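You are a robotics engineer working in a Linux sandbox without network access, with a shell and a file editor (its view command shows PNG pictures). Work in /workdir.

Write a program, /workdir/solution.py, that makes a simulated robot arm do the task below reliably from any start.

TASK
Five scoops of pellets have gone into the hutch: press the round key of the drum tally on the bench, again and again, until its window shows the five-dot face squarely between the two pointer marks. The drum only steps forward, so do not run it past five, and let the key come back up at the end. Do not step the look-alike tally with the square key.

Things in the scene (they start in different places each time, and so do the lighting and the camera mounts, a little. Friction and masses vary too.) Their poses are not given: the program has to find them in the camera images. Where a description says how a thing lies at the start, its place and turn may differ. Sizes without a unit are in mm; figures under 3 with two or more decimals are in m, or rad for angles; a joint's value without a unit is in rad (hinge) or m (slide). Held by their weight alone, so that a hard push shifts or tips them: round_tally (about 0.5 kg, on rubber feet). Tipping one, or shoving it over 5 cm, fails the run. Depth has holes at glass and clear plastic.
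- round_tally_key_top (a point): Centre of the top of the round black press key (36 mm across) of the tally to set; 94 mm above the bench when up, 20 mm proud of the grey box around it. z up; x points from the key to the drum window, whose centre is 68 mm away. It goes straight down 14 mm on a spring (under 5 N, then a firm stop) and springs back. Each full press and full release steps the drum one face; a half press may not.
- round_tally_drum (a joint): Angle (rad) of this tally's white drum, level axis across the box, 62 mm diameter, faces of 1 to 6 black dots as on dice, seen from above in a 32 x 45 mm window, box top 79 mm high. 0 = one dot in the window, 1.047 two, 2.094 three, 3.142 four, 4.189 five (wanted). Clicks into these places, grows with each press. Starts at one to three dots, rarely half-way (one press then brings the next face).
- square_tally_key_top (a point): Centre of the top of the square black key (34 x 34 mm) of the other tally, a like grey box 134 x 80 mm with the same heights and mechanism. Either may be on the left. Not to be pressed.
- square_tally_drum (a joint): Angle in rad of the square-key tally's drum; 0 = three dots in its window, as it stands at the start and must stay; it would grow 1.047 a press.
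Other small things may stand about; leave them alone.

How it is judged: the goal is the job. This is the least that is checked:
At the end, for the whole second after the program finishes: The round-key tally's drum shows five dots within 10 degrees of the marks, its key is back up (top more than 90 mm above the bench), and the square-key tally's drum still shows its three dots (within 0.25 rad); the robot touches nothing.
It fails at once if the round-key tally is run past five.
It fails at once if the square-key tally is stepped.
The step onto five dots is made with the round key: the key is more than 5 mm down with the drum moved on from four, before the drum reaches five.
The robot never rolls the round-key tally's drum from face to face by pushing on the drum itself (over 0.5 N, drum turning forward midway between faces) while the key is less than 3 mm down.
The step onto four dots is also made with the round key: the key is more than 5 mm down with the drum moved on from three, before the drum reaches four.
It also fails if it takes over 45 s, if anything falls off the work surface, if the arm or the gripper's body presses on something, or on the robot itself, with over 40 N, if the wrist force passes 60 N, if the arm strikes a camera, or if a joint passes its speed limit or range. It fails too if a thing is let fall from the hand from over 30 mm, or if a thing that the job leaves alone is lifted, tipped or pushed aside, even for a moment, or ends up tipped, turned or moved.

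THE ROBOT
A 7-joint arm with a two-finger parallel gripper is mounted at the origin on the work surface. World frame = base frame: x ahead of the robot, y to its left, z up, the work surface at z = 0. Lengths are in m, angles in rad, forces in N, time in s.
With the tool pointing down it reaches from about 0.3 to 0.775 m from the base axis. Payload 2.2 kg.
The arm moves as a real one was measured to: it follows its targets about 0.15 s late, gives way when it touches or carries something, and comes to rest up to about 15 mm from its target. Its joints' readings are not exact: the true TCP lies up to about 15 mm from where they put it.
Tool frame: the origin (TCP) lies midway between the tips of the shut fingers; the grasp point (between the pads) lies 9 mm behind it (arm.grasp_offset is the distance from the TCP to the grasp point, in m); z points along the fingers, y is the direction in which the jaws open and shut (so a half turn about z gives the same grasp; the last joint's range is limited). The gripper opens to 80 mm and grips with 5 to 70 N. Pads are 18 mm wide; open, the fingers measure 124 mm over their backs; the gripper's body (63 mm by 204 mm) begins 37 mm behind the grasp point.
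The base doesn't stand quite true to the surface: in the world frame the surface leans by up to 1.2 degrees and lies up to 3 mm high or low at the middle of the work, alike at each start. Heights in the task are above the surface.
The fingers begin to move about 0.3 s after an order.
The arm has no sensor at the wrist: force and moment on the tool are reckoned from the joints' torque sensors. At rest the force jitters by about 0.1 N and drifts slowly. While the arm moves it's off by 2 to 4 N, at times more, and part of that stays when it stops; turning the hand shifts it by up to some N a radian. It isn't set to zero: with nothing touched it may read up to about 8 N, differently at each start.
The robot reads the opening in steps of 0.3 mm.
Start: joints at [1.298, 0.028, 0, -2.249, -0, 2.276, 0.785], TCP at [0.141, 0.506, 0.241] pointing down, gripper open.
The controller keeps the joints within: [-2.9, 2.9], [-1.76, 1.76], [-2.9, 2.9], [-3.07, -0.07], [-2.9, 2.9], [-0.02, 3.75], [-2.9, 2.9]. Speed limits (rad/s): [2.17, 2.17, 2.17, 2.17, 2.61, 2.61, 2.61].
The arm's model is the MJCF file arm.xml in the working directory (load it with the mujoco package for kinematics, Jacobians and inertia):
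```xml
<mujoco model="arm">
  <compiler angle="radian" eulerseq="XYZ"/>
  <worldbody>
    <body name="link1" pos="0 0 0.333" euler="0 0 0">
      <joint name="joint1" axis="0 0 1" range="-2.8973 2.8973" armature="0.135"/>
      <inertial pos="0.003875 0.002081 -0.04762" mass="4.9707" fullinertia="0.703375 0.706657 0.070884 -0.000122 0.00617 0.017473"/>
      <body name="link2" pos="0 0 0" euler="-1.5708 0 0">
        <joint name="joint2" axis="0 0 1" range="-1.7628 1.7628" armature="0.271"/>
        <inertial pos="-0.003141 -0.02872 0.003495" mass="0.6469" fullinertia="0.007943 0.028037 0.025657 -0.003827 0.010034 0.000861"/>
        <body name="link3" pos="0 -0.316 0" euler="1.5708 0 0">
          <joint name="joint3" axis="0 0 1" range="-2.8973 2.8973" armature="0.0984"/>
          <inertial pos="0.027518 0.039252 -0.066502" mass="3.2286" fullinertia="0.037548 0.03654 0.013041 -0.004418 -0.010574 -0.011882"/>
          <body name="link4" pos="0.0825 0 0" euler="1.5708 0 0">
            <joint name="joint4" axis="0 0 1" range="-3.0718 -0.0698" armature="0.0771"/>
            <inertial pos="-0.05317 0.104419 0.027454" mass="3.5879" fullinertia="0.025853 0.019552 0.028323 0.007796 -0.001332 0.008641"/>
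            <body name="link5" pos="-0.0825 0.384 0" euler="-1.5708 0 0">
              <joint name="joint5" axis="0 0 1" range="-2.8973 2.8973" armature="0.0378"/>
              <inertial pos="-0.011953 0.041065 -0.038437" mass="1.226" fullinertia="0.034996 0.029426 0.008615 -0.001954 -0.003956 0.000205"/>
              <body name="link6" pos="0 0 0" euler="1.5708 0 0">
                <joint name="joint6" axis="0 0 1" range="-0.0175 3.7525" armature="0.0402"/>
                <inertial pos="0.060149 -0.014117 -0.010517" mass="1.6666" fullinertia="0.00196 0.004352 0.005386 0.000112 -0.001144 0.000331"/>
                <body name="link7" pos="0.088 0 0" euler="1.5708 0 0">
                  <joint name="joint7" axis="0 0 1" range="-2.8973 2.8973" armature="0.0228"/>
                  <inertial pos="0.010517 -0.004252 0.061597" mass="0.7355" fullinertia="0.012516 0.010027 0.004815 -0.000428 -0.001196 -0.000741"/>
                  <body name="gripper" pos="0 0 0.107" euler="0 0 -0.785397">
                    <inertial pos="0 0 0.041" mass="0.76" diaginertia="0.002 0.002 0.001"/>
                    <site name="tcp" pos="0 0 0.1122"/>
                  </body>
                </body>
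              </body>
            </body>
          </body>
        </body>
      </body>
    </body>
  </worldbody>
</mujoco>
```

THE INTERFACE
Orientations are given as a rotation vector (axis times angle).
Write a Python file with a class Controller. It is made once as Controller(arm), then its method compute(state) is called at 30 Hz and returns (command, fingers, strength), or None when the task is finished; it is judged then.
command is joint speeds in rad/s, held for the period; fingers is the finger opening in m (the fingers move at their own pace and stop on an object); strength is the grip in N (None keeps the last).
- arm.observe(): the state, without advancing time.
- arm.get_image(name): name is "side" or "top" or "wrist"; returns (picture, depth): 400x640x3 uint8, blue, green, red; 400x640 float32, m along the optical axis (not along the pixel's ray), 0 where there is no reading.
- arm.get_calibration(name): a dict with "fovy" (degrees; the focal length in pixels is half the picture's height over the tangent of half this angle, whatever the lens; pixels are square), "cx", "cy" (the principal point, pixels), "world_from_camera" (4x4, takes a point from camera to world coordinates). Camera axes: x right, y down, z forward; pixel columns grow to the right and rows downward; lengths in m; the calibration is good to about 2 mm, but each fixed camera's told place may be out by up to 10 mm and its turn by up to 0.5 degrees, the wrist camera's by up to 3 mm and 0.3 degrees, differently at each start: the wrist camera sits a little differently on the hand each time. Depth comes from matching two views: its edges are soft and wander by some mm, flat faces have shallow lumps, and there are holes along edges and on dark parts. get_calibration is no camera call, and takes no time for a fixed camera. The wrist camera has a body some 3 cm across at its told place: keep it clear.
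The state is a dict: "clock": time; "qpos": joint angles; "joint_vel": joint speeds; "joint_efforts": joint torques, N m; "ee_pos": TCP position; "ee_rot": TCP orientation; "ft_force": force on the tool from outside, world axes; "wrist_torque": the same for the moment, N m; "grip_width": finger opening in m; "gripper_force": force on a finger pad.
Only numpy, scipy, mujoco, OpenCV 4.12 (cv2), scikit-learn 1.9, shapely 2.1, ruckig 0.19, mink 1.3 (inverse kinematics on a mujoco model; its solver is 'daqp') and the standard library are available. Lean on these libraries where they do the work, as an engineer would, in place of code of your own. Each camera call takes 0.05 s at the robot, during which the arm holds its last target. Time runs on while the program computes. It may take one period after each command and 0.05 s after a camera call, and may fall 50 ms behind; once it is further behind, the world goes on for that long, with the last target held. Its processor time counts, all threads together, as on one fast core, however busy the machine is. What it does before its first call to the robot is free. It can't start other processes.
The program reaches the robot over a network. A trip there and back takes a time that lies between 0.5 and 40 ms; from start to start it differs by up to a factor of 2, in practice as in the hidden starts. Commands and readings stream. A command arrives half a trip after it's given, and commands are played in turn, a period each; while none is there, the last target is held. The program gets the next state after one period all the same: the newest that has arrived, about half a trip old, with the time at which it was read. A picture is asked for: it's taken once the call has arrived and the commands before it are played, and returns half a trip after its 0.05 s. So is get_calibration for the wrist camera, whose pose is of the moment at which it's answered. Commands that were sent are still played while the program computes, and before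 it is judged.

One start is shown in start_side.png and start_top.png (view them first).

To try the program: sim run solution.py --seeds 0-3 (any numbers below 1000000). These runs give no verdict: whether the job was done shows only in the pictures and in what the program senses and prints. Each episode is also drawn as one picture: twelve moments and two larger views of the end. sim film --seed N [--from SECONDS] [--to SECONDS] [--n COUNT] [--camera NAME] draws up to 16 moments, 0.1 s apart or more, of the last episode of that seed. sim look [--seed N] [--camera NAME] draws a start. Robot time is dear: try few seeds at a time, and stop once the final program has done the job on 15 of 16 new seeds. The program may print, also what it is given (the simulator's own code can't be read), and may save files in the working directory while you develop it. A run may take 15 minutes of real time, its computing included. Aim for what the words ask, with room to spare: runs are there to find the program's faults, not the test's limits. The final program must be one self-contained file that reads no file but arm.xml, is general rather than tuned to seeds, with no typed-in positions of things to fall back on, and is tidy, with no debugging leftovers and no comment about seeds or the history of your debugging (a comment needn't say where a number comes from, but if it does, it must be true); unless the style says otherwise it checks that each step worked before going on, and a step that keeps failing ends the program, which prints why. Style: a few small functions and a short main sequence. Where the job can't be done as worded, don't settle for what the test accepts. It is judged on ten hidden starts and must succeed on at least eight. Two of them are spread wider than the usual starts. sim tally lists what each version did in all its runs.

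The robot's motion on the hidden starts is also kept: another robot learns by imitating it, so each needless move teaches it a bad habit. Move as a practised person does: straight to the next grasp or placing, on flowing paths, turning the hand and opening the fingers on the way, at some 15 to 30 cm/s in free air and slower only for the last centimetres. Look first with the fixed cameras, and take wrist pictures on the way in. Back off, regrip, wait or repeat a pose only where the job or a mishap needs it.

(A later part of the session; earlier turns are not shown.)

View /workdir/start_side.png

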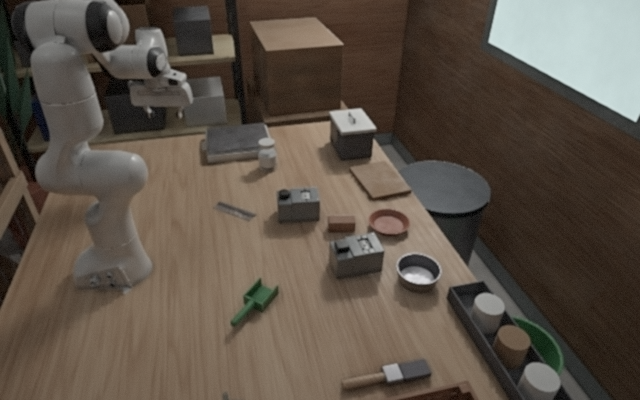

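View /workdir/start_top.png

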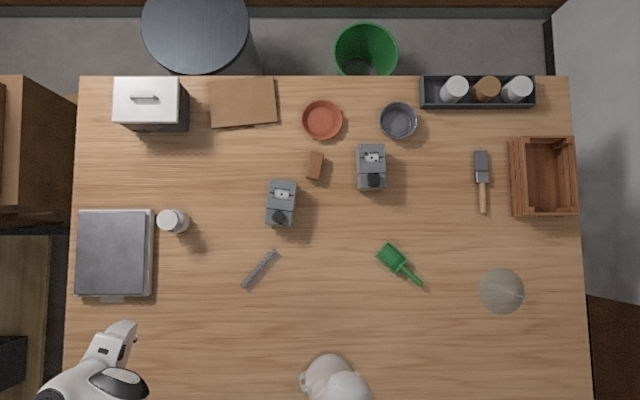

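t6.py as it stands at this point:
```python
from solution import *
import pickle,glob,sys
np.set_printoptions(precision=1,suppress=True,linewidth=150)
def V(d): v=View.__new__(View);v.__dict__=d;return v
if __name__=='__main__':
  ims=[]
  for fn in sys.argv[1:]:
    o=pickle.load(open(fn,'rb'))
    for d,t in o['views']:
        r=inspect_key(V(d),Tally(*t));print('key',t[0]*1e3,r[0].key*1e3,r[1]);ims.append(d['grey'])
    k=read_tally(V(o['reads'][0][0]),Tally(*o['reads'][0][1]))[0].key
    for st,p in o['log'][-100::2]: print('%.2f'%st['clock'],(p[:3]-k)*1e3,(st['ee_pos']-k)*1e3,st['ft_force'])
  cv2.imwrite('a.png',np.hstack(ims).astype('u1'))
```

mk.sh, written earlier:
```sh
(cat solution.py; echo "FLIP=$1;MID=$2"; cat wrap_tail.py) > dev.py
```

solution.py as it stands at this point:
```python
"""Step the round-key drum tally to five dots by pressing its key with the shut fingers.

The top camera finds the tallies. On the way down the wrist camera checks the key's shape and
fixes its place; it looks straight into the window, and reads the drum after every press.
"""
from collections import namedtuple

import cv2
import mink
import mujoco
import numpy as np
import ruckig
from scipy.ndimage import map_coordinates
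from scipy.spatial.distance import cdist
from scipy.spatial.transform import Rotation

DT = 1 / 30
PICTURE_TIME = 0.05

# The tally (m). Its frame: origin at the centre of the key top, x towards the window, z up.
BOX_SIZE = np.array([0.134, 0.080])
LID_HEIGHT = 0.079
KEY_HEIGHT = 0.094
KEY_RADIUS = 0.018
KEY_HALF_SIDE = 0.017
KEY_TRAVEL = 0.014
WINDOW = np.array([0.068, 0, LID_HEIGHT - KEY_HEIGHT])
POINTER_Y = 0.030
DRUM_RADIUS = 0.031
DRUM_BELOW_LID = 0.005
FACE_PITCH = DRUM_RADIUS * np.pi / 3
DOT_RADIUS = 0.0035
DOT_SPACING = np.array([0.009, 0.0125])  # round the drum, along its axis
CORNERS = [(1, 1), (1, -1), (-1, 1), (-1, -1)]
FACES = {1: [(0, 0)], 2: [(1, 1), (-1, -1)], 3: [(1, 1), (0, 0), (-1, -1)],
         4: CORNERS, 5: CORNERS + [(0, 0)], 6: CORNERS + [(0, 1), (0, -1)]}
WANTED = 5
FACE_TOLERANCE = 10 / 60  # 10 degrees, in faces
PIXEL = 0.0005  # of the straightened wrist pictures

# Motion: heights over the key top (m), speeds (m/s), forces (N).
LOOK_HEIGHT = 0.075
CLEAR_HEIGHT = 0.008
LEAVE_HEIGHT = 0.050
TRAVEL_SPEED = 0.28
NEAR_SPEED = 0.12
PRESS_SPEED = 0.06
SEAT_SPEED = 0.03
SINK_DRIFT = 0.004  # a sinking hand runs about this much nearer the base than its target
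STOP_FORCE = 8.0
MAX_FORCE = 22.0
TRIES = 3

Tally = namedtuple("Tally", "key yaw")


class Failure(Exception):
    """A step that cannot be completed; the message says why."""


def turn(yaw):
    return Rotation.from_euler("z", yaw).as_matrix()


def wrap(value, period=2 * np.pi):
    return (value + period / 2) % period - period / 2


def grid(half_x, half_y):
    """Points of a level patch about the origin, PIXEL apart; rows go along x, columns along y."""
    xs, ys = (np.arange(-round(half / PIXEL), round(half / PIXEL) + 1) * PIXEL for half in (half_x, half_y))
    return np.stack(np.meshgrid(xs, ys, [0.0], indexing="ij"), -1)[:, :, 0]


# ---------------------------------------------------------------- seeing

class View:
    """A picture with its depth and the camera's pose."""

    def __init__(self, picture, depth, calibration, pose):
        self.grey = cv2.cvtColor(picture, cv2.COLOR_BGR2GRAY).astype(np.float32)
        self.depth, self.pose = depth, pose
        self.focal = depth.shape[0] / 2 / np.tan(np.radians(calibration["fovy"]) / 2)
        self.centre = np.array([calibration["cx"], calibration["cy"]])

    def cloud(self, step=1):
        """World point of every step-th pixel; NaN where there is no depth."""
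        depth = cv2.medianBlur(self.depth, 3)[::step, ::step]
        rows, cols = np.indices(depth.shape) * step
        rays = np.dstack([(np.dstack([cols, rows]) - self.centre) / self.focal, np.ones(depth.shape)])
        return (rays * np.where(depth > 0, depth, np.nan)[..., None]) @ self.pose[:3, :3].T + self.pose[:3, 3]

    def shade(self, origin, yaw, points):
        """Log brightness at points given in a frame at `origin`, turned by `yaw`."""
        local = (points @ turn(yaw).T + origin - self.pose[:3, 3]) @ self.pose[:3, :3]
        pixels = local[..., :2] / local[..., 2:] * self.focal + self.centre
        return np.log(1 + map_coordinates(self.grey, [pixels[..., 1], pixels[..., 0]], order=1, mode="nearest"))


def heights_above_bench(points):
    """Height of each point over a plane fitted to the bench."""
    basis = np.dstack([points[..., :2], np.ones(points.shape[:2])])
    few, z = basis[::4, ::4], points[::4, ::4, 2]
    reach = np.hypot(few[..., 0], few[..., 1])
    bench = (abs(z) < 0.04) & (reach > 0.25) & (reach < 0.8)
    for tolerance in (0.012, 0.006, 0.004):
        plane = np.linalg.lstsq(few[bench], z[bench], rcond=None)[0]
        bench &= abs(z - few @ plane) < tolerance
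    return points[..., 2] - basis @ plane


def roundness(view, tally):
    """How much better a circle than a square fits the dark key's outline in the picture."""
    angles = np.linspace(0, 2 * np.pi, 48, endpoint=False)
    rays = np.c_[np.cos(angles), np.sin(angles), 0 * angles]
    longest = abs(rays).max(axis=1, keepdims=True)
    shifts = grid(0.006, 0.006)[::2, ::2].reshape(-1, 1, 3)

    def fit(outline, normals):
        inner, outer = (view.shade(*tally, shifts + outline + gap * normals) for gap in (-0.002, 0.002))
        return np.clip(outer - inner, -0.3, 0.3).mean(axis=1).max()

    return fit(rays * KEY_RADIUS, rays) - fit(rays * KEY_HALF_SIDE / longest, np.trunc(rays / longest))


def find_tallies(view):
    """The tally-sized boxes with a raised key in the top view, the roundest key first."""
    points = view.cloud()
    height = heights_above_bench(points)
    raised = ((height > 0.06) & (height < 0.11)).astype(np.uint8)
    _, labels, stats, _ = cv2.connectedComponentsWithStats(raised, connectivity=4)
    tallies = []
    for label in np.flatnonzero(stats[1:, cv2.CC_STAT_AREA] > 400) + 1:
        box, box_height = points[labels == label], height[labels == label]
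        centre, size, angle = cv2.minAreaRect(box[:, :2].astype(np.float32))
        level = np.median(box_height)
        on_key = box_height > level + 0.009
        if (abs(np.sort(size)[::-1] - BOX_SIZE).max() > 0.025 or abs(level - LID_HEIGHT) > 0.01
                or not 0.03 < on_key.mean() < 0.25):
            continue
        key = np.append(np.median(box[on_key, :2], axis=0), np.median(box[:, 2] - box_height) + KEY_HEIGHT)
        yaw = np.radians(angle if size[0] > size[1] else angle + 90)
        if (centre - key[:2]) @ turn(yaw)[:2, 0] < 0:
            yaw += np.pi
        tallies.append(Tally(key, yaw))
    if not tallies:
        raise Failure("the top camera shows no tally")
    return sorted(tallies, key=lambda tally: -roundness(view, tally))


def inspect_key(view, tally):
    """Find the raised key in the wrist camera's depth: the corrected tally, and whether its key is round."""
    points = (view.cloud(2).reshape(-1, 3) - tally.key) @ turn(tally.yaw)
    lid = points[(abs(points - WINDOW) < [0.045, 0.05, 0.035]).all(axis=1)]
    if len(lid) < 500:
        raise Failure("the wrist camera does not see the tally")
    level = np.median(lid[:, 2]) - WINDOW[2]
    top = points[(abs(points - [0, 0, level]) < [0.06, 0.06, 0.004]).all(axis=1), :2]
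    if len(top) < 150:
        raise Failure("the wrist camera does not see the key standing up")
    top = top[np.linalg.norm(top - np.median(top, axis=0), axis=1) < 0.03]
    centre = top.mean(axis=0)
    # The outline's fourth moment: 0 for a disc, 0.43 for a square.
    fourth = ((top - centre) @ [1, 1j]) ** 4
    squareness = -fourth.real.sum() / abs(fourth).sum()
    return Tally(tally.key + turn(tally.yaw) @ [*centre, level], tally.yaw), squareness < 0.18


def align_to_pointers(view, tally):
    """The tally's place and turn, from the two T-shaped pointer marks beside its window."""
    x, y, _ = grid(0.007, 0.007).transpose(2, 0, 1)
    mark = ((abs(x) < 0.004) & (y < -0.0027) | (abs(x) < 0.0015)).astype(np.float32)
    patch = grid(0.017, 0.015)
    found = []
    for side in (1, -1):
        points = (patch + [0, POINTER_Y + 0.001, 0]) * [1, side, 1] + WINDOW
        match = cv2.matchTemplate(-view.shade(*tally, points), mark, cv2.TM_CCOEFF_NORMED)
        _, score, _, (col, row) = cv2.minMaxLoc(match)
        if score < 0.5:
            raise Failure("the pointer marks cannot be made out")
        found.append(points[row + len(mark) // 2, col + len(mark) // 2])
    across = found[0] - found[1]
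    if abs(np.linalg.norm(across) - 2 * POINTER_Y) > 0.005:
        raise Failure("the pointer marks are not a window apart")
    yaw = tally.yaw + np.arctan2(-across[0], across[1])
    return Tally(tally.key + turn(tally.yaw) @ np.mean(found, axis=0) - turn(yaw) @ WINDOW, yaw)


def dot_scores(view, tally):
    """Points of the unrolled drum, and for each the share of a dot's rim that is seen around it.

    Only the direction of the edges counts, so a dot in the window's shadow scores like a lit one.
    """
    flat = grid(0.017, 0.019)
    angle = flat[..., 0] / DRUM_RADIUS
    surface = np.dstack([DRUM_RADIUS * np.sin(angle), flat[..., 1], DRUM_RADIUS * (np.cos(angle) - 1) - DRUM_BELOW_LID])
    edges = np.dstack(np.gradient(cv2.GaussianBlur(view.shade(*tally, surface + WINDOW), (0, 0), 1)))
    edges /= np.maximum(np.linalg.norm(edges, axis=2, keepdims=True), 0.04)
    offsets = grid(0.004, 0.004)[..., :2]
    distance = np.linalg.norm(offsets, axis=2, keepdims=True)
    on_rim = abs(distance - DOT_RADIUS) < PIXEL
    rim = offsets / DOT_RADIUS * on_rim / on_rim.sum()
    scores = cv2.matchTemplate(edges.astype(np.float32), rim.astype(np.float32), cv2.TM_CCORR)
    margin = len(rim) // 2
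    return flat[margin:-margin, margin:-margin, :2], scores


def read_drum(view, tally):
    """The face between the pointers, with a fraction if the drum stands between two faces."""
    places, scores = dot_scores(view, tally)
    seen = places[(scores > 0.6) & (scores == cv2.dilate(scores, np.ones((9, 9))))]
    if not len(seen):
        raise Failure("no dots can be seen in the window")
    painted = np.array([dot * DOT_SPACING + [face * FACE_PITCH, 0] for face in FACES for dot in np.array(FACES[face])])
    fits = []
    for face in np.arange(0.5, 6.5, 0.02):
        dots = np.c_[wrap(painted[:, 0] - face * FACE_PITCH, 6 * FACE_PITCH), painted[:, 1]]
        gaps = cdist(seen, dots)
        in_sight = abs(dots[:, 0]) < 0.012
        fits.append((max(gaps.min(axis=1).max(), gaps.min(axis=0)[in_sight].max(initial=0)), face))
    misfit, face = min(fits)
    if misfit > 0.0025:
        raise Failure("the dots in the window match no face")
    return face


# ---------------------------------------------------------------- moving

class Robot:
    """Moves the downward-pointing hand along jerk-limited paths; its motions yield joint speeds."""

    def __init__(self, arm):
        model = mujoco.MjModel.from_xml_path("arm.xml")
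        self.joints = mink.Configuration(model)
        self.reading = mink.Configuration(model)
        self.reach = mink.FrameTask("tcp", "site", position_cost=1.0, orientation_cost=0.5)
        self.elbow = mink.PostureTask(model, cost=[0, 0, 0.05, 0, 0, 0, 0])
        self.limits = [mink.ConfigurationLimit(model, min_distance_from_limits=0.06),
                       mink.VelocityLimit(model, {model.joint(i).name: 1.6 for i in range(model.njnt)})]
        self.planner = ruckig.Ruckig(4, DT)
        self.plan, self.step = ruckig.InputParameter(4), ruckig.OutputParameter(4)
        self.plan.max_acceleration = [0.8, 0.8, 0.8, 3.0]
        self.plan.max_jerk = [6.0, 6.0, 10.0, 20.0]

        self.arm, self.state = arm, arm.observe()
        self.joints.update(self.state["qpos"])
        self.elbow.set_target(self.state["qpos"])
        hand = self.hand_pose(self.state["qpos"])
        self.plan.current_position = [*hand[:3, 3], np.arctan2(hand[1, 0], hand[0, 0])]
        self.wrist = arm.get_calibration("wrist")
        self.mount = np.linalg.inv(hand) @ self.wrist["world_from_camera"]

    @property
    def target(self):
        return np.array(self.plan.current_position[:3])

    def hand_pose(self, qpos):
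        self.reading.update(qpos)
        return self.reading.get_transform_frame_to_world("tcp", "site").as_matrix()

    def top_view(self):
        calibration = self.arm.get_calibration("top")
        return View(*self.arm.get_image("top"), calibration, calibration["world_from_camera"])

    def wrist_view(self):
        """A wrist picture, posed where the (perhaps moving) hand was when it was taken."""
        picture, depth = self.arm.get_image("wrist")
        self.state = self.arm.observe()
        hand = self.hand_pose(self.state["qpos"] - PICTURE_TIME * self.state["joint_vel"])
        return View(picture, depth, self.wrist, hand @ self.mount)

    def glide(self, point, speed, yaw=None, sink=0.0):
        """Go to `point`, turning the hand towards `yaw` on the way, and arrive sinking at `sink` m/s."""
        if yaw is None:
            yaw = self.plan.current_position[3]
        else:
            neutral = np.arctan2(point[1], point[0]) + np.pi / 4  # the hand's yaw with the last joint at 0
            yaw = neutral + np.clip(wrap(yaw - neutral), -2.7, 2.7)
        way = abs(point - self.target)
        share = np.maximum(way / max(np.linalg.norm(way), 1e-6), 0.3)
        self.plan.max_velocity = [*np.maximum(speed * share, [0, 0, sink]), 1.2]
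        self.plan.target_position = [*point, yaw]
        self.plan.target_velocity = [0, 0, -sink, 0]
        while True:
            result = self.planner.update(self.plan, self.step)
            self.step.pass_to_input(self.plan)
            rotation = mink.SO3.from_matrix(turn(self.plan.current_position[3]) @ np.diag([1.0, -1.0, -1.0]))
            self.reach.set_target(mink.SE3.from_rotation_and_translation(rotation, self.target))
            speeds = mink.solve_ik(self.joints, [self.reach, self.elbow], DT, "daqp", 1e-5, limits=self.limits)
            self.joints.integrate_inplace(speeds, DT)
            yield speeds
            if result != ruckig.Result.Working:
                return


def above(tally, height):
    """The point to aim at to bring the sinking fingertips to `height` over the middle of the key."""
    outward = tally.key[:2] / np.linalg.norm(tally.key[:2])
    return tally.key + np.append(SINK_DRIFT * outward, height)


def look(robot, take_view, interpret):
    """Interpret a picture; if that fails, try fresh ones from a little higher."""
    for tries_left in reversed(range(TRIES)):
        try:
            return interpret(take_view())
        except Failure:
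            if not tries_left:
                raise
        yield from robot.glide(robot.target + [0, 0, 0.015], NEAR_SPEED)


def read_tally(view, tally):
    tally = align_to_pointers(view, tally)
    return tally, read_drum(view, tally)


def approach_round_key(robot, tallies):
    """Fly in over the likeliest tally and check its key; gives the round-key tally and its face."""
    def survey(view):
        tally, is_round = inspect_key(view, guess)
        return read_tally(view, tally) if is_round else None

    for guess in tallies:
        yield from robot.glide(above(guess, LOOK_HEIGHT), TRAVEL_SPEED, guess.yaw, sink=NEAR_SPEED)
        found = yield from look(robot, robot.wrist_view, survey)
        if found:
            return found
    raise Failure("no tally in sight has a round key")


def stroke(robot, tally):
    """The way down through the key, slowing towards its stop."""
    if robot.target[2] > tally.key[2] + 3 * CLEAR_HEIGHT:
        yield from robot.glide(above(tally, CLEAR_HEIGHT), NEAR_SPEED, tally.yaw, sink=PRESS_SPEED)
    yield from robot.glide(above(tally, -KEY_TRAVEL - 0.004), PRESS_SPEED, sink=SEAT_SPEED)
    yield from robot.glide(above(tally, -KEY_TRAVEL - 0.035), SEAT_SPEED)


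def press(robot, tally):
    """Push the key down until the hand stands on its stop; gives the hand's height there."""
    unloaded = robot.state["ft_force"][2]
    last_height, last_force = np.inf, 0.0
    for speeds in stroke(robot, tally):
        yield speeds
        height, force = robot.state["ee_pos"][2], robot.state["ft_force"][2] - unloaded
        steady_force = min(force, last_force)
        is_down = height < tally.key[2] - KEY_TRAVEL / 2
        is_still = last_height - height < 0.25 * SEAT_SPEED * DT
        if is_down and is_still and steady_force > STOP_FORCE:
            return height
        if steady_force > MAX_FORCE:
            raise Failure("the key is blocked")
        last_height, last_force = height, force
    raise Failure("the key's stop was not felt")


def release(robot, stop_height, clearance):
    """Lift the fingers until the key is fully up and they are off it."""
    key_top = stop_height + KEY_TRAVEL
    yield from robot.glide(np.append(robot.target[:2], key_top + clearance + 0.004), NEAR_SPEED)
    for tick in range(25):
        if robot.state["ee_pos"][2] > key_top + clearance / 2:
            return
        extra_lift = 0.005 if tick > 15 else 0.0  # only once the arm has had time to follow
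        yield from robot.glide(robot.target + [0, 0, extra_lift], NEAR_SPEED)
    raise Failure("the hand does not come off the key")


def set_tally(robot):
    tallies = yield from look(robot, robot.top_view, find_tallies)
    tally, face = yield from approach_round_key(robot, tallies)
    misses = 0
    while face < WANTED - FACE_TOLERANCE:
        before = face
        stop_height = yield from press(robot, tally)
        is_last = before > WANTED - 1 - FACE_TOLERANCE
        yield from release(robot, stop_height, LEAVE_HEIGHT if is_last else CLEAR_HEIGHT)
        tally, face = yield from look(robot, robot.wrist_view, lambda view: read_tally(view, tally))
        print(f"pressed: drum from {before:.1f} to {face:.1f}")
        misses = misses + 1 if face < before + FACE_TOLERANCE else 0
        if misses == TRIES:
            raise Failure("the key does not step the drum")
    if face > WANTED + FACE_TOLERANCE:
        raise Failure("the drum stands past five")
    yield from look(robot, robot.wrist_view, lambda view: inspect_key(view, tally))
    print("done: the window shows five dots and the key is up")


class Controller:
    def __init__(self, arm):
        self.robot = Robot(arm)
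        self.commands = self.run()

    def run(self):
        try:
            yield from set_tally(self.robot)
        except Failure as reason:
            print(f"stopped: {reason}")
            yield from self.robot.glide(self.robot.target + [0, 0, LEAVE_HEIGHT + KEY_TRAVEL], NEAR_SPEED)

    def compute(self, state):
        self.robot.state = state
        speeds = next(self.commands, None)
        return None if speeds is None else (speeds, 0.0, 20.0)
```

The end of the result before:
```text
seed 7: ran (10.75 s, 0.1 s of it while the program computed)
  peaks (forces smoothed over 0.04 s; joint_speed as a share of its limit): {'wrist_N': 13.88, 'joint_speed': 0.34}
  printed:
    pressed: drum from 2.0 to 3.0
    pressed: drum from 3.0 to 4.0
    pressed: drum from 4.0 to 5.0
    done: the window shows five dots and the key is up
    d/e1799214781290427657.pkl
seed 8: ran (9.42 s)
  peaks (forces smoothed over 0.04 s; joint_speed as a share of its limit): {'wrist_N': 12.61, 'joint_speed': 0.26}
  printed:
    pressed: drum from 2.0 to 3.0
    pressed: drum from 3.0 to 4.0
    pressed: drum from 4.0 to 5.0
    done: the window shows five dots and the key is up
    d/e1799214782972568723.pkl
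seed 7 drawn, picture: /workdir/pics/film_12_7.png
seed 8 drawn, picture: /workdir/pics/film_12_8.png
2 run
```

```bash
cd /workdir; cat > t7.py <<'E'
from t6 import *
ims=[]
for fn in sys.argv[1:]:
    o=pickle.load(open(fn,'rb'));t=read_tally(V(o['reads'][0][0]),Tally(*o['reads'][0][1]))[0];row=[]
    for d in o['mid'][:9]:
        v=V(d)
        try:f='%.2f'%read_tally(v,t)[1]
        except Failure as e:f='x'
        im=np.exp(v.shade(*t,grid(.025,.04)[::-1,::-1]+WINDOW)).astype('u1').copy();cv2.putText(im,f,(3,14),0,.5,255);row.append(im)
    ims.append(np.hstack(row+[row[0]*0]*(9-len(row))))
cv2.imwrite('a.png',np.vstack(ims))
E
python t7.py d/e*
```

View /workdir/a.png

View /workdir/pics/film_12_8.png

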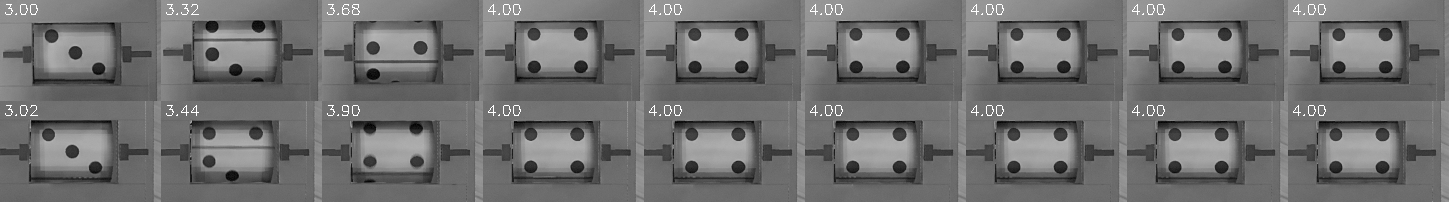

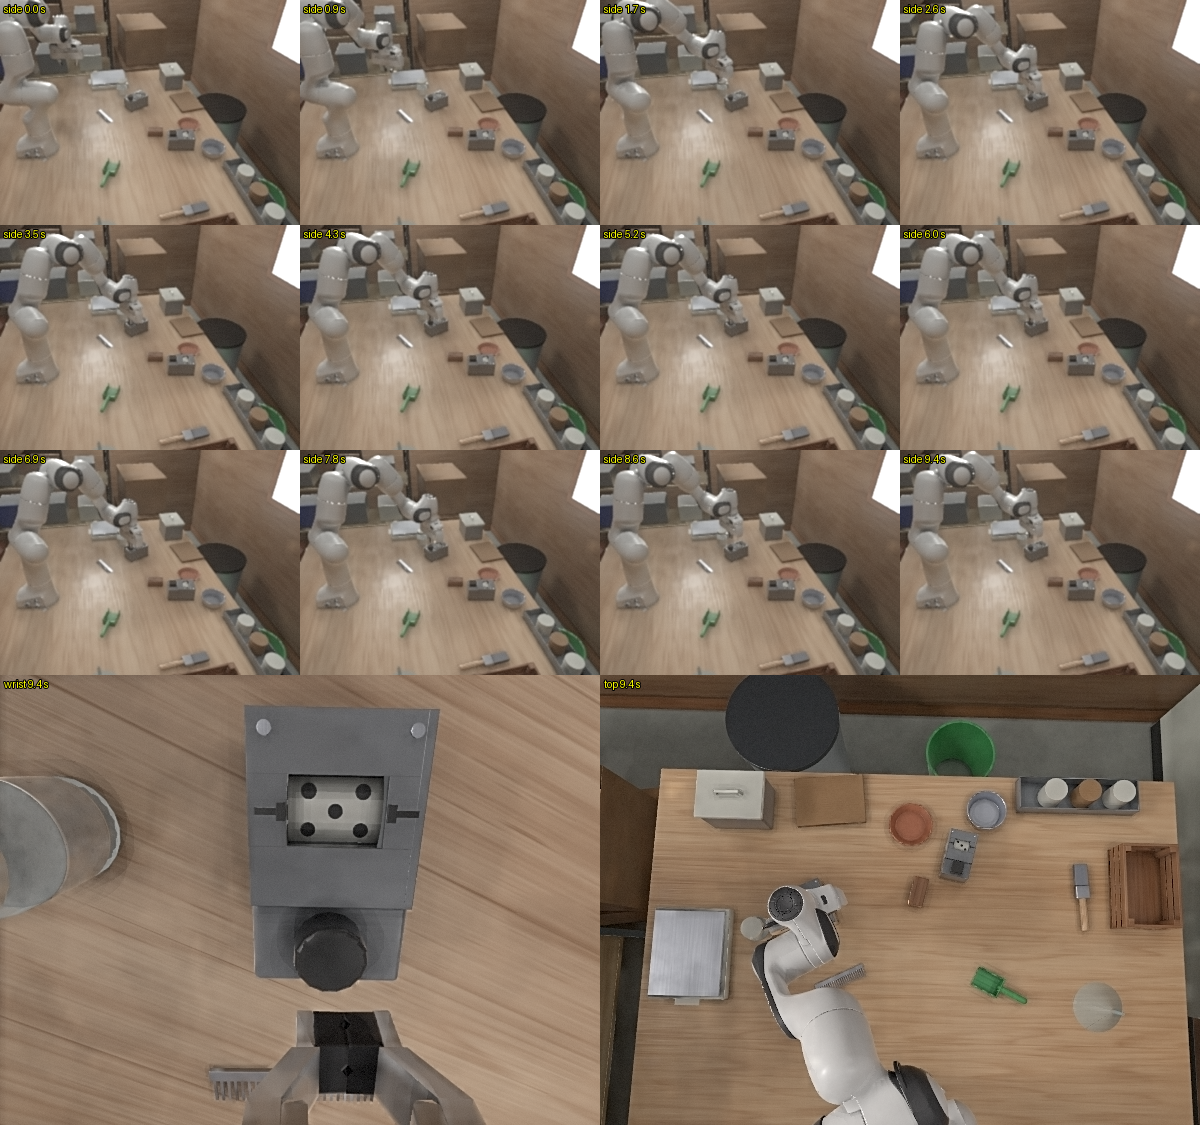

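```bash
cd /workdir; mv d/e* old; sh mk.sh 0 0; sim run dev.py --seeds 10-17 | grep -v drawn
cat > t8.py <<'E'
from t6 import *
import solution as S, inspect, time
src=inspect.getsource(S.inspect_key).replace('squareness < 0.18','(round(squareness,2),len(top))');exec(src,S.__dict__)
src=inspect.getsource(S.align_to_pointers).replace('        if score <','        SC.append(score)\n        if score <');S.SC=[];exec(src,S.__dict__)
for fn in sys.argv[1:]:
    o=pickle.load(open(fn,'rb'));top=V(o['top']);ts=find_tallies(top)
    P=top.cloud();h=heights_above_bench(P);near=np.min([np.linalg.norm(P[...,:2]-t.key[:2],axis=2) for t in ts],axis=0)<.25
    print(fn[-9:],[(t.key*1e3,round(np.degrees(wrap(t.yaw))),round(float(roundness(top,t)),3)) for t in ts],'tallest near',np.nanmax(h[near]).round(3))
    print('   key',[((r[0].key-t[0])*1e3,r[1]) for d,t in o['views'] for r in [S.inspect_key(V(d),Tally(*t))]])
    S.SC.clear();ks=[];lo=1;hi=0;fs=[]
    for d,t in o['reads']:
        t=S.align_to_pointers(V(d),Tally(*t));ks.append(t.key);p,s=dot_scores(V(d),t);pk=s[s==cv2.dilate(s,np.ones((9,9)))];lo=min(lo,pk[pk>.6].min());hi=max(hi,pk[pk<=.6].max());fs.append(read_drum(V(d),t))
    print('   faces',np.array(fs),'dots %.2f/%.2f ptr %.2f'%(lo,hi,min(S.SC)),'shift',(ks[-1]-ks[0])*1e3)
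    from scipy.signal import find_peaks
    E=np.array([st['ee_pos'] for st,p in o['log']]);e=(E-ks[0])@turn(t.yaw)*1e3
    print('   bottoms',*[e[i] for i in find_peaks(-e[:,2],prominence=5)[0]],'tops',e[find_peaks(e[:,2],prominence=5)[0],2],'end',e[-1])
E
python t8.py d/e* old/e*
```

```text
seed 10: ran (7.44 s)
  peaks (forces smoothed over 0.04 s; joint_speed as a share of its limit): {'wrist_N': 13.05, 'joint_speed': 0.27}
  printed:
    pressed: drum from 3.0 to 4.0
    pressed: drum from 4.0 to 5.0
    done: the window shows five dots and the key is up
    d/e1799214824641467185.pkl
seed 11: ran (8.69 s)
  peaks (forces smoothed over 0.04 s; joint_speed as a share of its limit): {'wrist_N': 14.73, 'joint_speed': 0.27}
  printed:
    pressed: drum from 2.0 to 3.0
    pressed: drum from 3.0 to 4.0
    pressed: drum from 4.0 to 5.0
    done: the window shows five dots and the key is up
    d/e1799214828375648569.pkl
seed 12: ran (8.5 s)
  peaks (forces smoothed over 0.04 s; joint_speed as a share of its limit): {'wrist_N': 13.05, 'joint_speed': 0.39}
  printed:
    pressed: drum from 3.0 to 4.0
    pressed: drum from 4.0 to 5.0
    done: the window shows five dots and the key is up
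    d/e1799214825766650571.pkl
seed 13: ran (8.56 s)
  peaks (forces smoothed over 0.04 s; joint_speed as a share of its limit): {'wrist_N': 12.39, 'joint_speed': 0.32}
  printed:
    pressed: drum from 3.0 to 4.0
    pressed: drum from 4.0 to 5.0
    done: the window shows five dots and the key is up
    d/e1799214825805153429.pkl
seed 14: ran (10.62 s)
  peaks (forces smoothed over 0.04 s; joint_speed as a share of its limit): {'wrist_N': 14.64, 'joint_speed': 0.39}
  printed:
    pressed: drum from 2.0 to 3.0
    pressed: drum from 3.0 to 4.0
    pressed: drum from 4.0 to 5.0
    done: the window shows five dots and the key is up
    d/e1799214839051052277.pkl
seed 15: ran (7.57 s)
  peaks (forces smoothed over 0.04 s; joint_speed as a share of its limit): {'wrist_N': 16.74, 'joint_speed': 0.33}
  printed:
    pressed: drum from 3.0 to 4.0
    pressed: drum from 4.0 to 5.0
    done: the window shows five dots and the key is up
    d/e1799214838126636399.pkl
seed 16: ran (9.2 s)
  peaks (forces smoothed over 0.04 s; joint_speed as a share of its limit): {'wrist_N': 12.72, 'joint_speed': 0.41}
  printed:
    pressed: drum from 3.0 to 4.0
    pressed: drum from 4.0 to 5.0
    done: the window shows five dots and the key is up
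    d/e1799214837837459328.pkl
seed 17: ran (13.73 s)
  peaks (forces smoothed over 0.04 s; joint_speed as a share of its limit): {'wrist_N': 12.61, 'joint_speed': 0.39}
  printed:
    pressed: drum from 1.0 to 2.0
    pressed: drum from 2.0 to 3.0
    pressed: drum from 3.0 to 4.0
    pressed: drum from 4.0 to 5.0
    done: the window shows five dots and the key is up
    d/e1799214845367491209.pkl
8 run
67185.pkl [(array([510.5, 181.7,  93.4]), -18, 0.016), (array([ 550. , -323. ,   91.4]), 19, -0.008)] tallest near 0.098
   key [(array([12.5, -1.6, 12.1]), (np.float64(-0.04), 665)), (array([2.9, 0.1, 0.2]), (np.float64(-0.01), 783))]
   faces [3. 4. 5.] dots 0.97/0.34 ptr 0.86 shift [-0.5  1.7  0. ]
   bottoms [ -1.5   0.2 -15.8] [  0.8   2.7 -15.9] tops [9.2] end [ 7.1  8.1 46.1]
50571.pkl [(array([ 432.2, -186.7,   93.5]), 10, 0.029), (array([554.8, 333.9,  92.2]), -7, -0.057)] tallest near 0.133
   key [(array([  7.2, -15. ,  14.6]), (np.float64(0.0), 685)), (array([2.6, 0.8, 0.4]), (np.float64(0.03), 842))]
   faces [3. 4. 5.] dots 0.96/0.20 ptr 0.85 shift [0.3 1.3 0. ]
   bottoms [ -1.2  -1.1 -16.5] [  1.6  -2.  -16.5] tops [8.3] end [ 8.5 -5.6 43.2]
53429.pkl [(array([ 542.2, -134. ,   96.7]), 13, 0.003), (array([504.6, 320.3,  96.1]), -3, -0.088)] tallest near 0.115
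   key [(array([ -1.8, -13.7,  11.8]), (np.float64(-0.03), 629)), (array([2.5, 1.3, 0.3]), (np.float64(0.03), 807))]
   faces [3. 4. 5.] dots 0.91/0.41 ptr 0.93 shift [-1.3  1.3  0. ]
   bottoms [ -0.6  -1.4 -17.2] [  1.7  -1.4 -17.2] tops [8.1] end [ 7.9 -3.9 45.4]
48569.pkl [(array([435.3, 222.4,  94.3]), 1, 0.033), (array([ 530.6, -156.8,   94.6]), -41, -0.064)] tallest near 0.112
   key [(array([16.7, -4.4, 11.2]), (np.float64(-0.01), 678)), (array([3. , 0.9, 0.1]), (np.float64(0.01), 802))]
   faces [2. 3. 4. 5.] dots 0.87/0.38 ptr 0.88 shift [-2.   2.5  0. ]
   bottoms [ -0.8  -0.9 -15.9] [  1.4   1.5 -16. ] [  1.2   2.6 -16. ] tops [8.8 9.2] end [ 8.5  6.6 43.7]
59328.pkl [(array([ 514. , -410.2,   99.3]), 8, -0.015), (array([431.6, 220. ,  93.4]), 29, -0.031)] tallest near 0.113
   key [(array([10.2,  0.7, 11.6]), (np.float64(0.01), 700)), (array([2.8, 0.8, 0.2]), (np.float64(-0.02), 841))]
   faces [3. 4. 5.] dots 0.94/0.19 ptr 0.88 shift [-0.7  1.7  0. ]
   bottoms [ -1.8  -1.  -16.2] [  0.9  -2.6 -16.2] tops [9.8] end [ 6.1 -7.1 45.6]
36399.pkl [(array([545.8, 393.9,  97.4]), -29, 0.023), (array([ 580.3, -288.2,   98.4]), -28, -0.019)] tallest near 0.134
   key [(array([13.4,  2. , 11.5]), (np.float64(0.02), 664)), (array([ 3.1, -0.5,  0.3]), (np.float64(0.02), 837))]
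   faces [3. 4. 5.] dots 0.98/0.13 ptr 0.85 shift [-2.1  1.3  0. ]
   bottoms [ -0.2  -1.5 -18.3] [  0.    2.  -18.2] tops [7.5] end [ 2.6  9.  43.5]
52277.pkl [(array([ 594.6, -275.6,   97. ]), 18, 0.041), (array([505.9, 109.3,  95.9]), 17, -0.022)] tallest near 0.097
   key [(array([  3.2, -16.2,  11.6]), (np.float64(0.03), 646)), (array([2.6, 1.3, 0.1]), (np.float64(0.02), 818))]
   faces [2. 3. 4. 5.] dots 0.90/0.13 ptr 0.89 shift [-0.4  1.2  0. ]
   bottoms [ -1.7  -0.7 -15.5] [  1.7  -2.7 -15.5] [  1.8  -2.2 -15.5] tops [10.5 10.8] end [ 7.  -6.8 48.9]
91209.pkl [(array([ 443. , -211.7,   93. ]), 6, 0.007), (array([457.1, 145.1,  92. ]), -22, 0.005)] tallest near 0.098
   key [(array([ 19.7, -11. ,  15.6]), (np.float64(0.41), 839)), (array([21.3, -7.4, 15.8]), (np.float64(-0.0), 720)), (array([ 2. , -0.7,  0. ]), (np.float64(-0.01), 835))]
   faces [1. 2. 3. 4. 5.] dots 0.94/0.21 ptr 0.90 shift [-0.1  0.4  0. ]
   bottoms [ 103.9 -299.1   43.8] [ -1.6  -0.2 -18.2] [  0.9   1.9 -18.3] [  0.8   1.8 -18.3] [  0.9   1.9 -18.3] tops [74.2  6.3  6.6  6.6] end [ 7.2  7.1 40.5]
26689.pkl [(array([ 476.3, -115.2,   93.8]), -29, 0.036), (array([563.4, 256.6,  90.7]), 29, -0.047)] tallest near 0.114
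   key [(array([11.7,  1.1, 14.9]), (np.float64(0.41), 902)), (array([ 7.8,  0.1, 13.4]), (np.float64(0.04), 745))]
   faces [2.] dots 0.97/0.09 ptr 0.91 shift [0. 0. 0.]
   bottoms [-110.4  332.2   27.9] [ -3.7  -3.1 -16.9] tops [61.6] end [ 7.4  0.6 25.5]
76715.pkl [(array([637.3, 107.9,  92.4]), -28, 0.017), (array([ 497.3, -120.4,   95.8]), 11, -0.037)] tallest near 0.096
   key [(array([ 7.8, -3. , 12.6]), (np.float64(0.37), 846)), (array([ 9. , -0.3, 16.8]), (np.float64(0.0), 740))]
   faces [1.] dots 0.99/0.16 ptr 0.90 shift [0. 0. 0.]
   bottoms [ -17.7 -263.1   37.3] [ -4.4  -3.  -19.4] tops [65.2] end [ 5.3  4.7 25.8]
27657.pkl [(array([ 476.3, -115.2,   93.8]), -29, 0.036), (array([563.4, 256.6,  90.7]), 29, -0.047)] tallest near 0.114
   key [(array([ 8.3, -0.1, 13.6]), (np.float64(0.01), 649)), (array([ 2.3, -0.4,  0.4]), (np.float64(-0.01), 816))]
   faces [2. 3. 4. 5.] dots 0.97/0.42 ptr 0.89 shift [-0.7  1.2  0. ]
   bottoms [ -0.1  -1.9 -16.7] [  2.   -0.1 -16.6] [  1.8   0.5 -16.7] tops [8.2 6.5] end [ 9.4  2.9 43.2]
68723.pkl [(array([482. , 267.9,  97.8]), 25, 0.005), (array([ 633.8, -116.6,   98.4]), -10, -0.047)] tallest near 0.113
   key [(array([9. , 7.2, 8.6]), (np.float64(0.0), 652)), (array([2.4, 0.9, 0.5]), (np.float64(-0.01), 799))]
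   faces [2. 3. 4. 5.] dots 0.96/0.46 ptr 0.87 shift [-2.   2.7  0. ]
   bottoms [ -0.6  -1.1 -16.5] [  2.    1.1 -16.5] [  2.1   1.9 -16.6] tops [8.6 7. ] end [10.   2.8 44.2]
```

```bash
cd /workdir; cat > t9.py <<'E'
from t6 import *
ims=[];hs=[]
for fn in sorted(glob.glob('d/e*')):
    o=pickle.load(open(fn,'rb'));top=V(o['top']);ts=find_tallies(top)
    P=top.cloud();h=heights_above_bench(P)
    g=cv2.cvtColor(top.grey.astype('u1'),8);g[h>.10]=(0,255,255);g[h>.12]=(0,0,255);hs.append(g[30:330,40:600])
    n,l,st,_=cv2.connectedComponentsWithStats((h>.06).astype('u1'))
    print([(np.median(P[l==i][:,:2],axis=0)*1e3,int(np.percentile(h[l==i],95)*1e3)) for i in range(1,n) if 100<st[i,4]<900 and np.median(P[l==i][:,1])>.3])
    col=[]
    for t in ts:
        G=grid(.03,.03)[::-1,::-1];a=np.exp(top.shade(*t,G))*1.8
        vv=V(dict(top.__dict__));vv.grey=np.nan_to_num(np.clip((h-.07)/.03,0,1)*255).astype('f4');col+=[a,np.exp(vv.shade(*t,G))]
    ims.append(np.vstack(col))
cv2.imwrite('a.png',cv2.resize(np.clip(np.hstack(ims),0,255).astype('u1'),None,fx=1.6,fy=1.6));cv2.imwrite('b.png',np.vstack([np.hstack(hs[i:i+3]) for i in (0,3,5)]))
E
python t9.py
```

View /workdir/a.png

View /workdir/b.png

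```text
[(array([585.3, 462.5]), 110)]
[(array([537.9, 446.9]), 112)]
[(array([584.8, 461.9]), 113)]
[(array([462.3, 472.6]), 112)]
[(array([584.5, 431.2]), 111)]
[(array([434.9, 446.7]), 111)]
[(array([628.4, 439.2]), 110)]
[(array([519.1, 466.2]), 110)]
```

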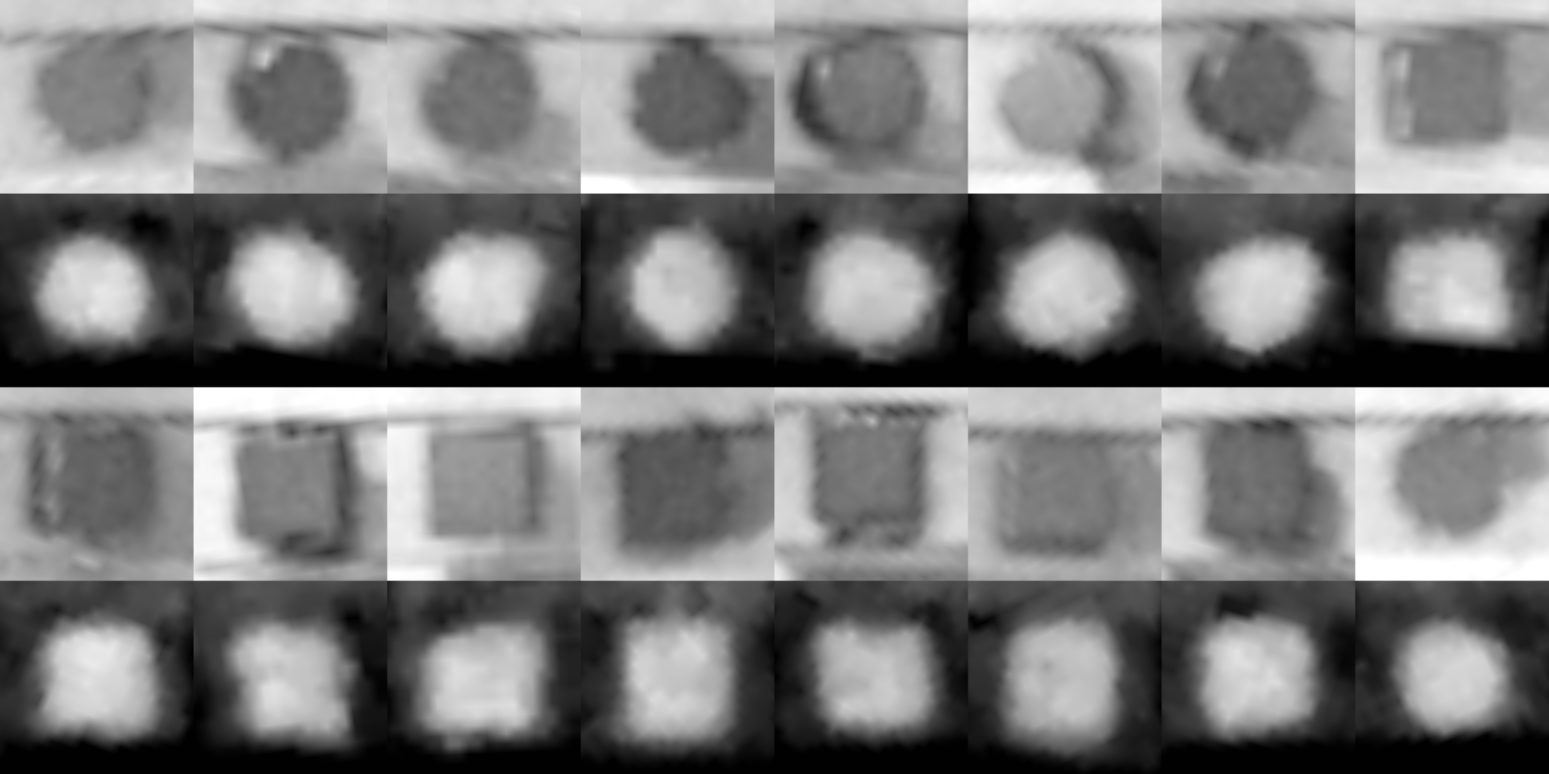

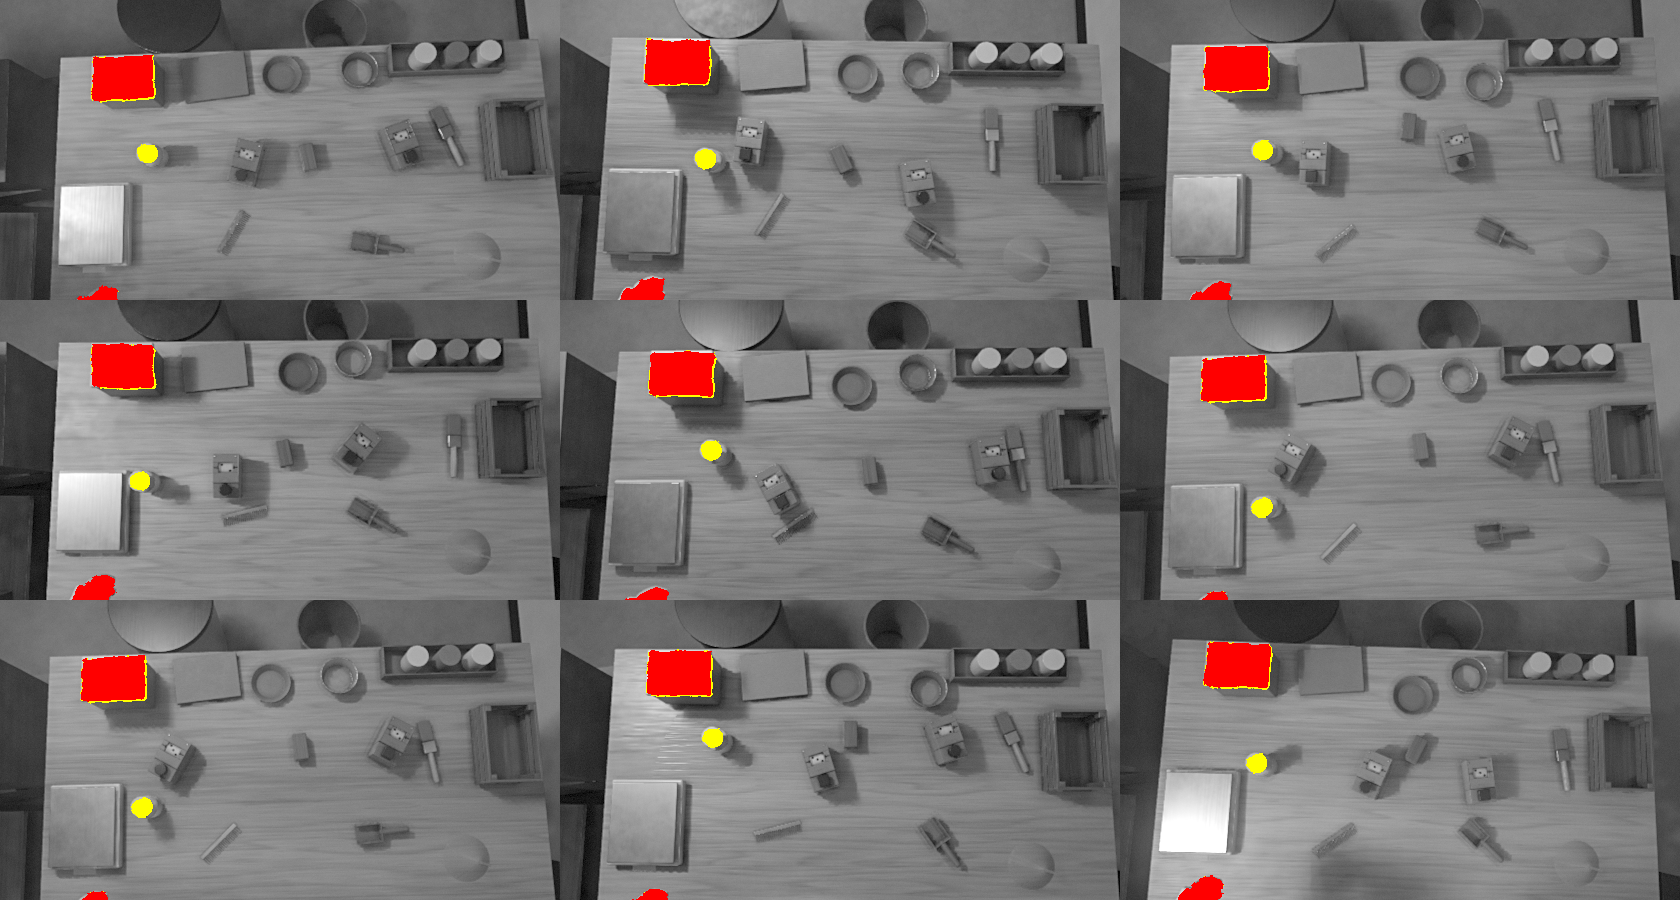

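```bash
cd /workdir; cat > t10.py <<'E'
from t6 import *
import solution as S
def tops():
    for fn in sorted(glob.glob('d/p*.pkl')):
        o=pickle.load(open(fn,'rb')); (im,dep),c=o['top'];yield View(im,dep,c,c['world_from_camera']),None
    for fn in sorted(glob.glob('d/e*'))+sorted(glob.glob('old/e*'))[:2]+sorted(glob.glob('old/e*'))[3:]:
        o=pickle.load(open(fn,'rb'));yield V(o['top']),o['reads'][0][1][0]
def dmom(v,t):
    p=(v.cloud().reshape(-1,3)-t.key)@turn(t.yaw);p=p[(np.hypot(p[:,0],p[:,1])<.028)]
    w=np.clip((p[:,2]+.012)/.009,0,1);c=w@p[:,:2]/w.sum();f=((p[:,:2]-c)@[1,1j])**4
    return -(w@f.real)/(w@abs(f))
def edge(v,t,eps=.03):
    G=grid(.026,.026)[::2,::2];sh=v.shade(*t,G);e=np.dstack(np.gradient(cv2.GaussianBlur(sh,(0,0),.8)));e/=np.maximum(np.linalg.norm(e,axis=2,keepdims=True),eps)
    z=(e@[1,1j]);z=z**4/np.maximum(abs(z),1e-6)**3;r=np.hypot(G[...,0],G[...,1])
    m=(r>.013)&(r<.023)&(G[...,0]<.015)
    return z.real[m].mean()
def rim(v,t,eps=.04):
    G=grid(.026,.026)[::2,::2];sh=v.shade(*t,G);e=np.dstack(np.gradient(cv2.GaussianBlur(sh,(0,0),.8)));e/=np.maximum(np.linalg.norm(e,axis=2,keepdims=True),eps)
    z=(e@[1,1j]);z=z**6/np.maximum(abs(z),1e-6)**5
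    o=grid(.02,.02)[::2,::2,:2]@[1,1j];out=[]
    sq=np.maximum(abs(o.real),abs(o.imag))
    for m,n in ((abs(abs(o)-.018)<.001,o/(abs(o)+1e-9)),(abs(sq-.017)<.0011,np.where(abs(o.real)>abs(o.imag),1,1j))):
        k=n**6*m/m.sum();out.append(cv2.matchTemplate(np.dstack([z.real,z.imag]).astype('f4'),np.dstack([k.real,k.imag]).astype('f4'),cv2.TM_CCORR).max())
    return out[1]-out[0]
if __name__=='__main__':
  R=[]
  for v,k in tops():
    ts=find_tallies(v)
    if k is not None: ts.sort(key=lambda t:np.linalg.norm(t.key-k))
    R.append([[-roundness(v,t)*5,dmom(v,t),edge(v,t),rim(v,t)] for t in ts])
  R=np.array(R);np.set_printoptions(precision=2);D=R[:,1]-R[:,0];print(np.c_[R[:,0],R[:,1],D]);print(D.mean(0)/D.std(0));
  for w in ([0,1,1,0],[0,1,0,1],[1,1,1,1],[1,1,0,0]):d=D@w;print(w,d.mean()/d.std(),d.min())
E
python t10.py
```

```text
[[-0.14 -0.03  0.11 -0.06  0.17  0.21  0.35  0.01  0.31  0.24  0.24  0.07]
 [-0.14  0.02  0.01 -0.16  0.27  0.32  0.44  0.12  0.41  0.3   0.43  0.27]
 [-0.05 -0.08 -0.07 -0.07  0.5   0.33  0.38  0.09  0.55  0.41  0.45  0.16]
 [-0.13 -0.02  0.04 -0.01  0.36  0.33  0.56  0.45  0.49  0.35  0.52  0.46]
 [-0.17 -0.06 -0.06 -0.01  0.16  0.35  0.23  0.12  0.33  0.41  0.3   0.14]
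 [-0.16  0.01 -0.08 -0.28  0.29  0.23  0.36  0.14  0.45  0.22  0.44  0.42]
 [-0.08  0.05  0.11 -0.01  0.04  0.29  0.28  0.13  0.12  0.24  0.17  0.14]
 [-0.14 -0.01 -0.01 -0.2   0.28  0.32  0.35  0.27  0.43  0.33  0.35  0.47]
 [-0.02  0.06 -0.04 -0.19  0.44  0.25  0.44  0.24  0.46  0.19  0.48  0.43]
 [-0.16 -0.09 -0.07 -0.02  0.32  0.2   0.22  0.05  0.49  0.28  0.29  0.07]
 [ 0.07 -0.04  0.09  0.02  0.15  0.3   0.34  0.15  0.08  0.34  0.25  0.14]
 [-0.11 -0.02 -0.12 -0.07  0.09  0.21  0.22  0.18  0.21  0.24  0.34  0.24]
 [-0.21  0.04 -0.09 -0.12  0.11  0.23  0.2   0.23  0.31  0.19  0.29  0.35]
 [-0.03  0.05  0.01 -0.12 -0.03  0.22  0.34  0.18 -0.01  0.17  0.33  0.3 ]
 [-0.18 -0.06 -0.02 -0.29  0.24  0.32  0.25  0.16  0.41  0.38  0.27  0.45]
 [-0.09 -0.01 -0.   -0.15  0.18  0.23  0.24 -0.01  0.27  0.24  0.25  0.14]
 [-0.02  0.14  0.    0.14  0.23  0.24  0.19  0.05  0.26  0.11  0.18 -0.09]]
[2.14 3.21 3.29 1.51]
[0, 1, 1, 0] 4.087438286820902 0.2897206709807669
[0, 1, 0, 1] 2.63643103875673 0.013922633898297093
[1, 1, 1, 1] 3.1120736514274974 0.45560711781437746
[1, 1, 0, 0] 2.9652443322416446 0.16129472143228377
```

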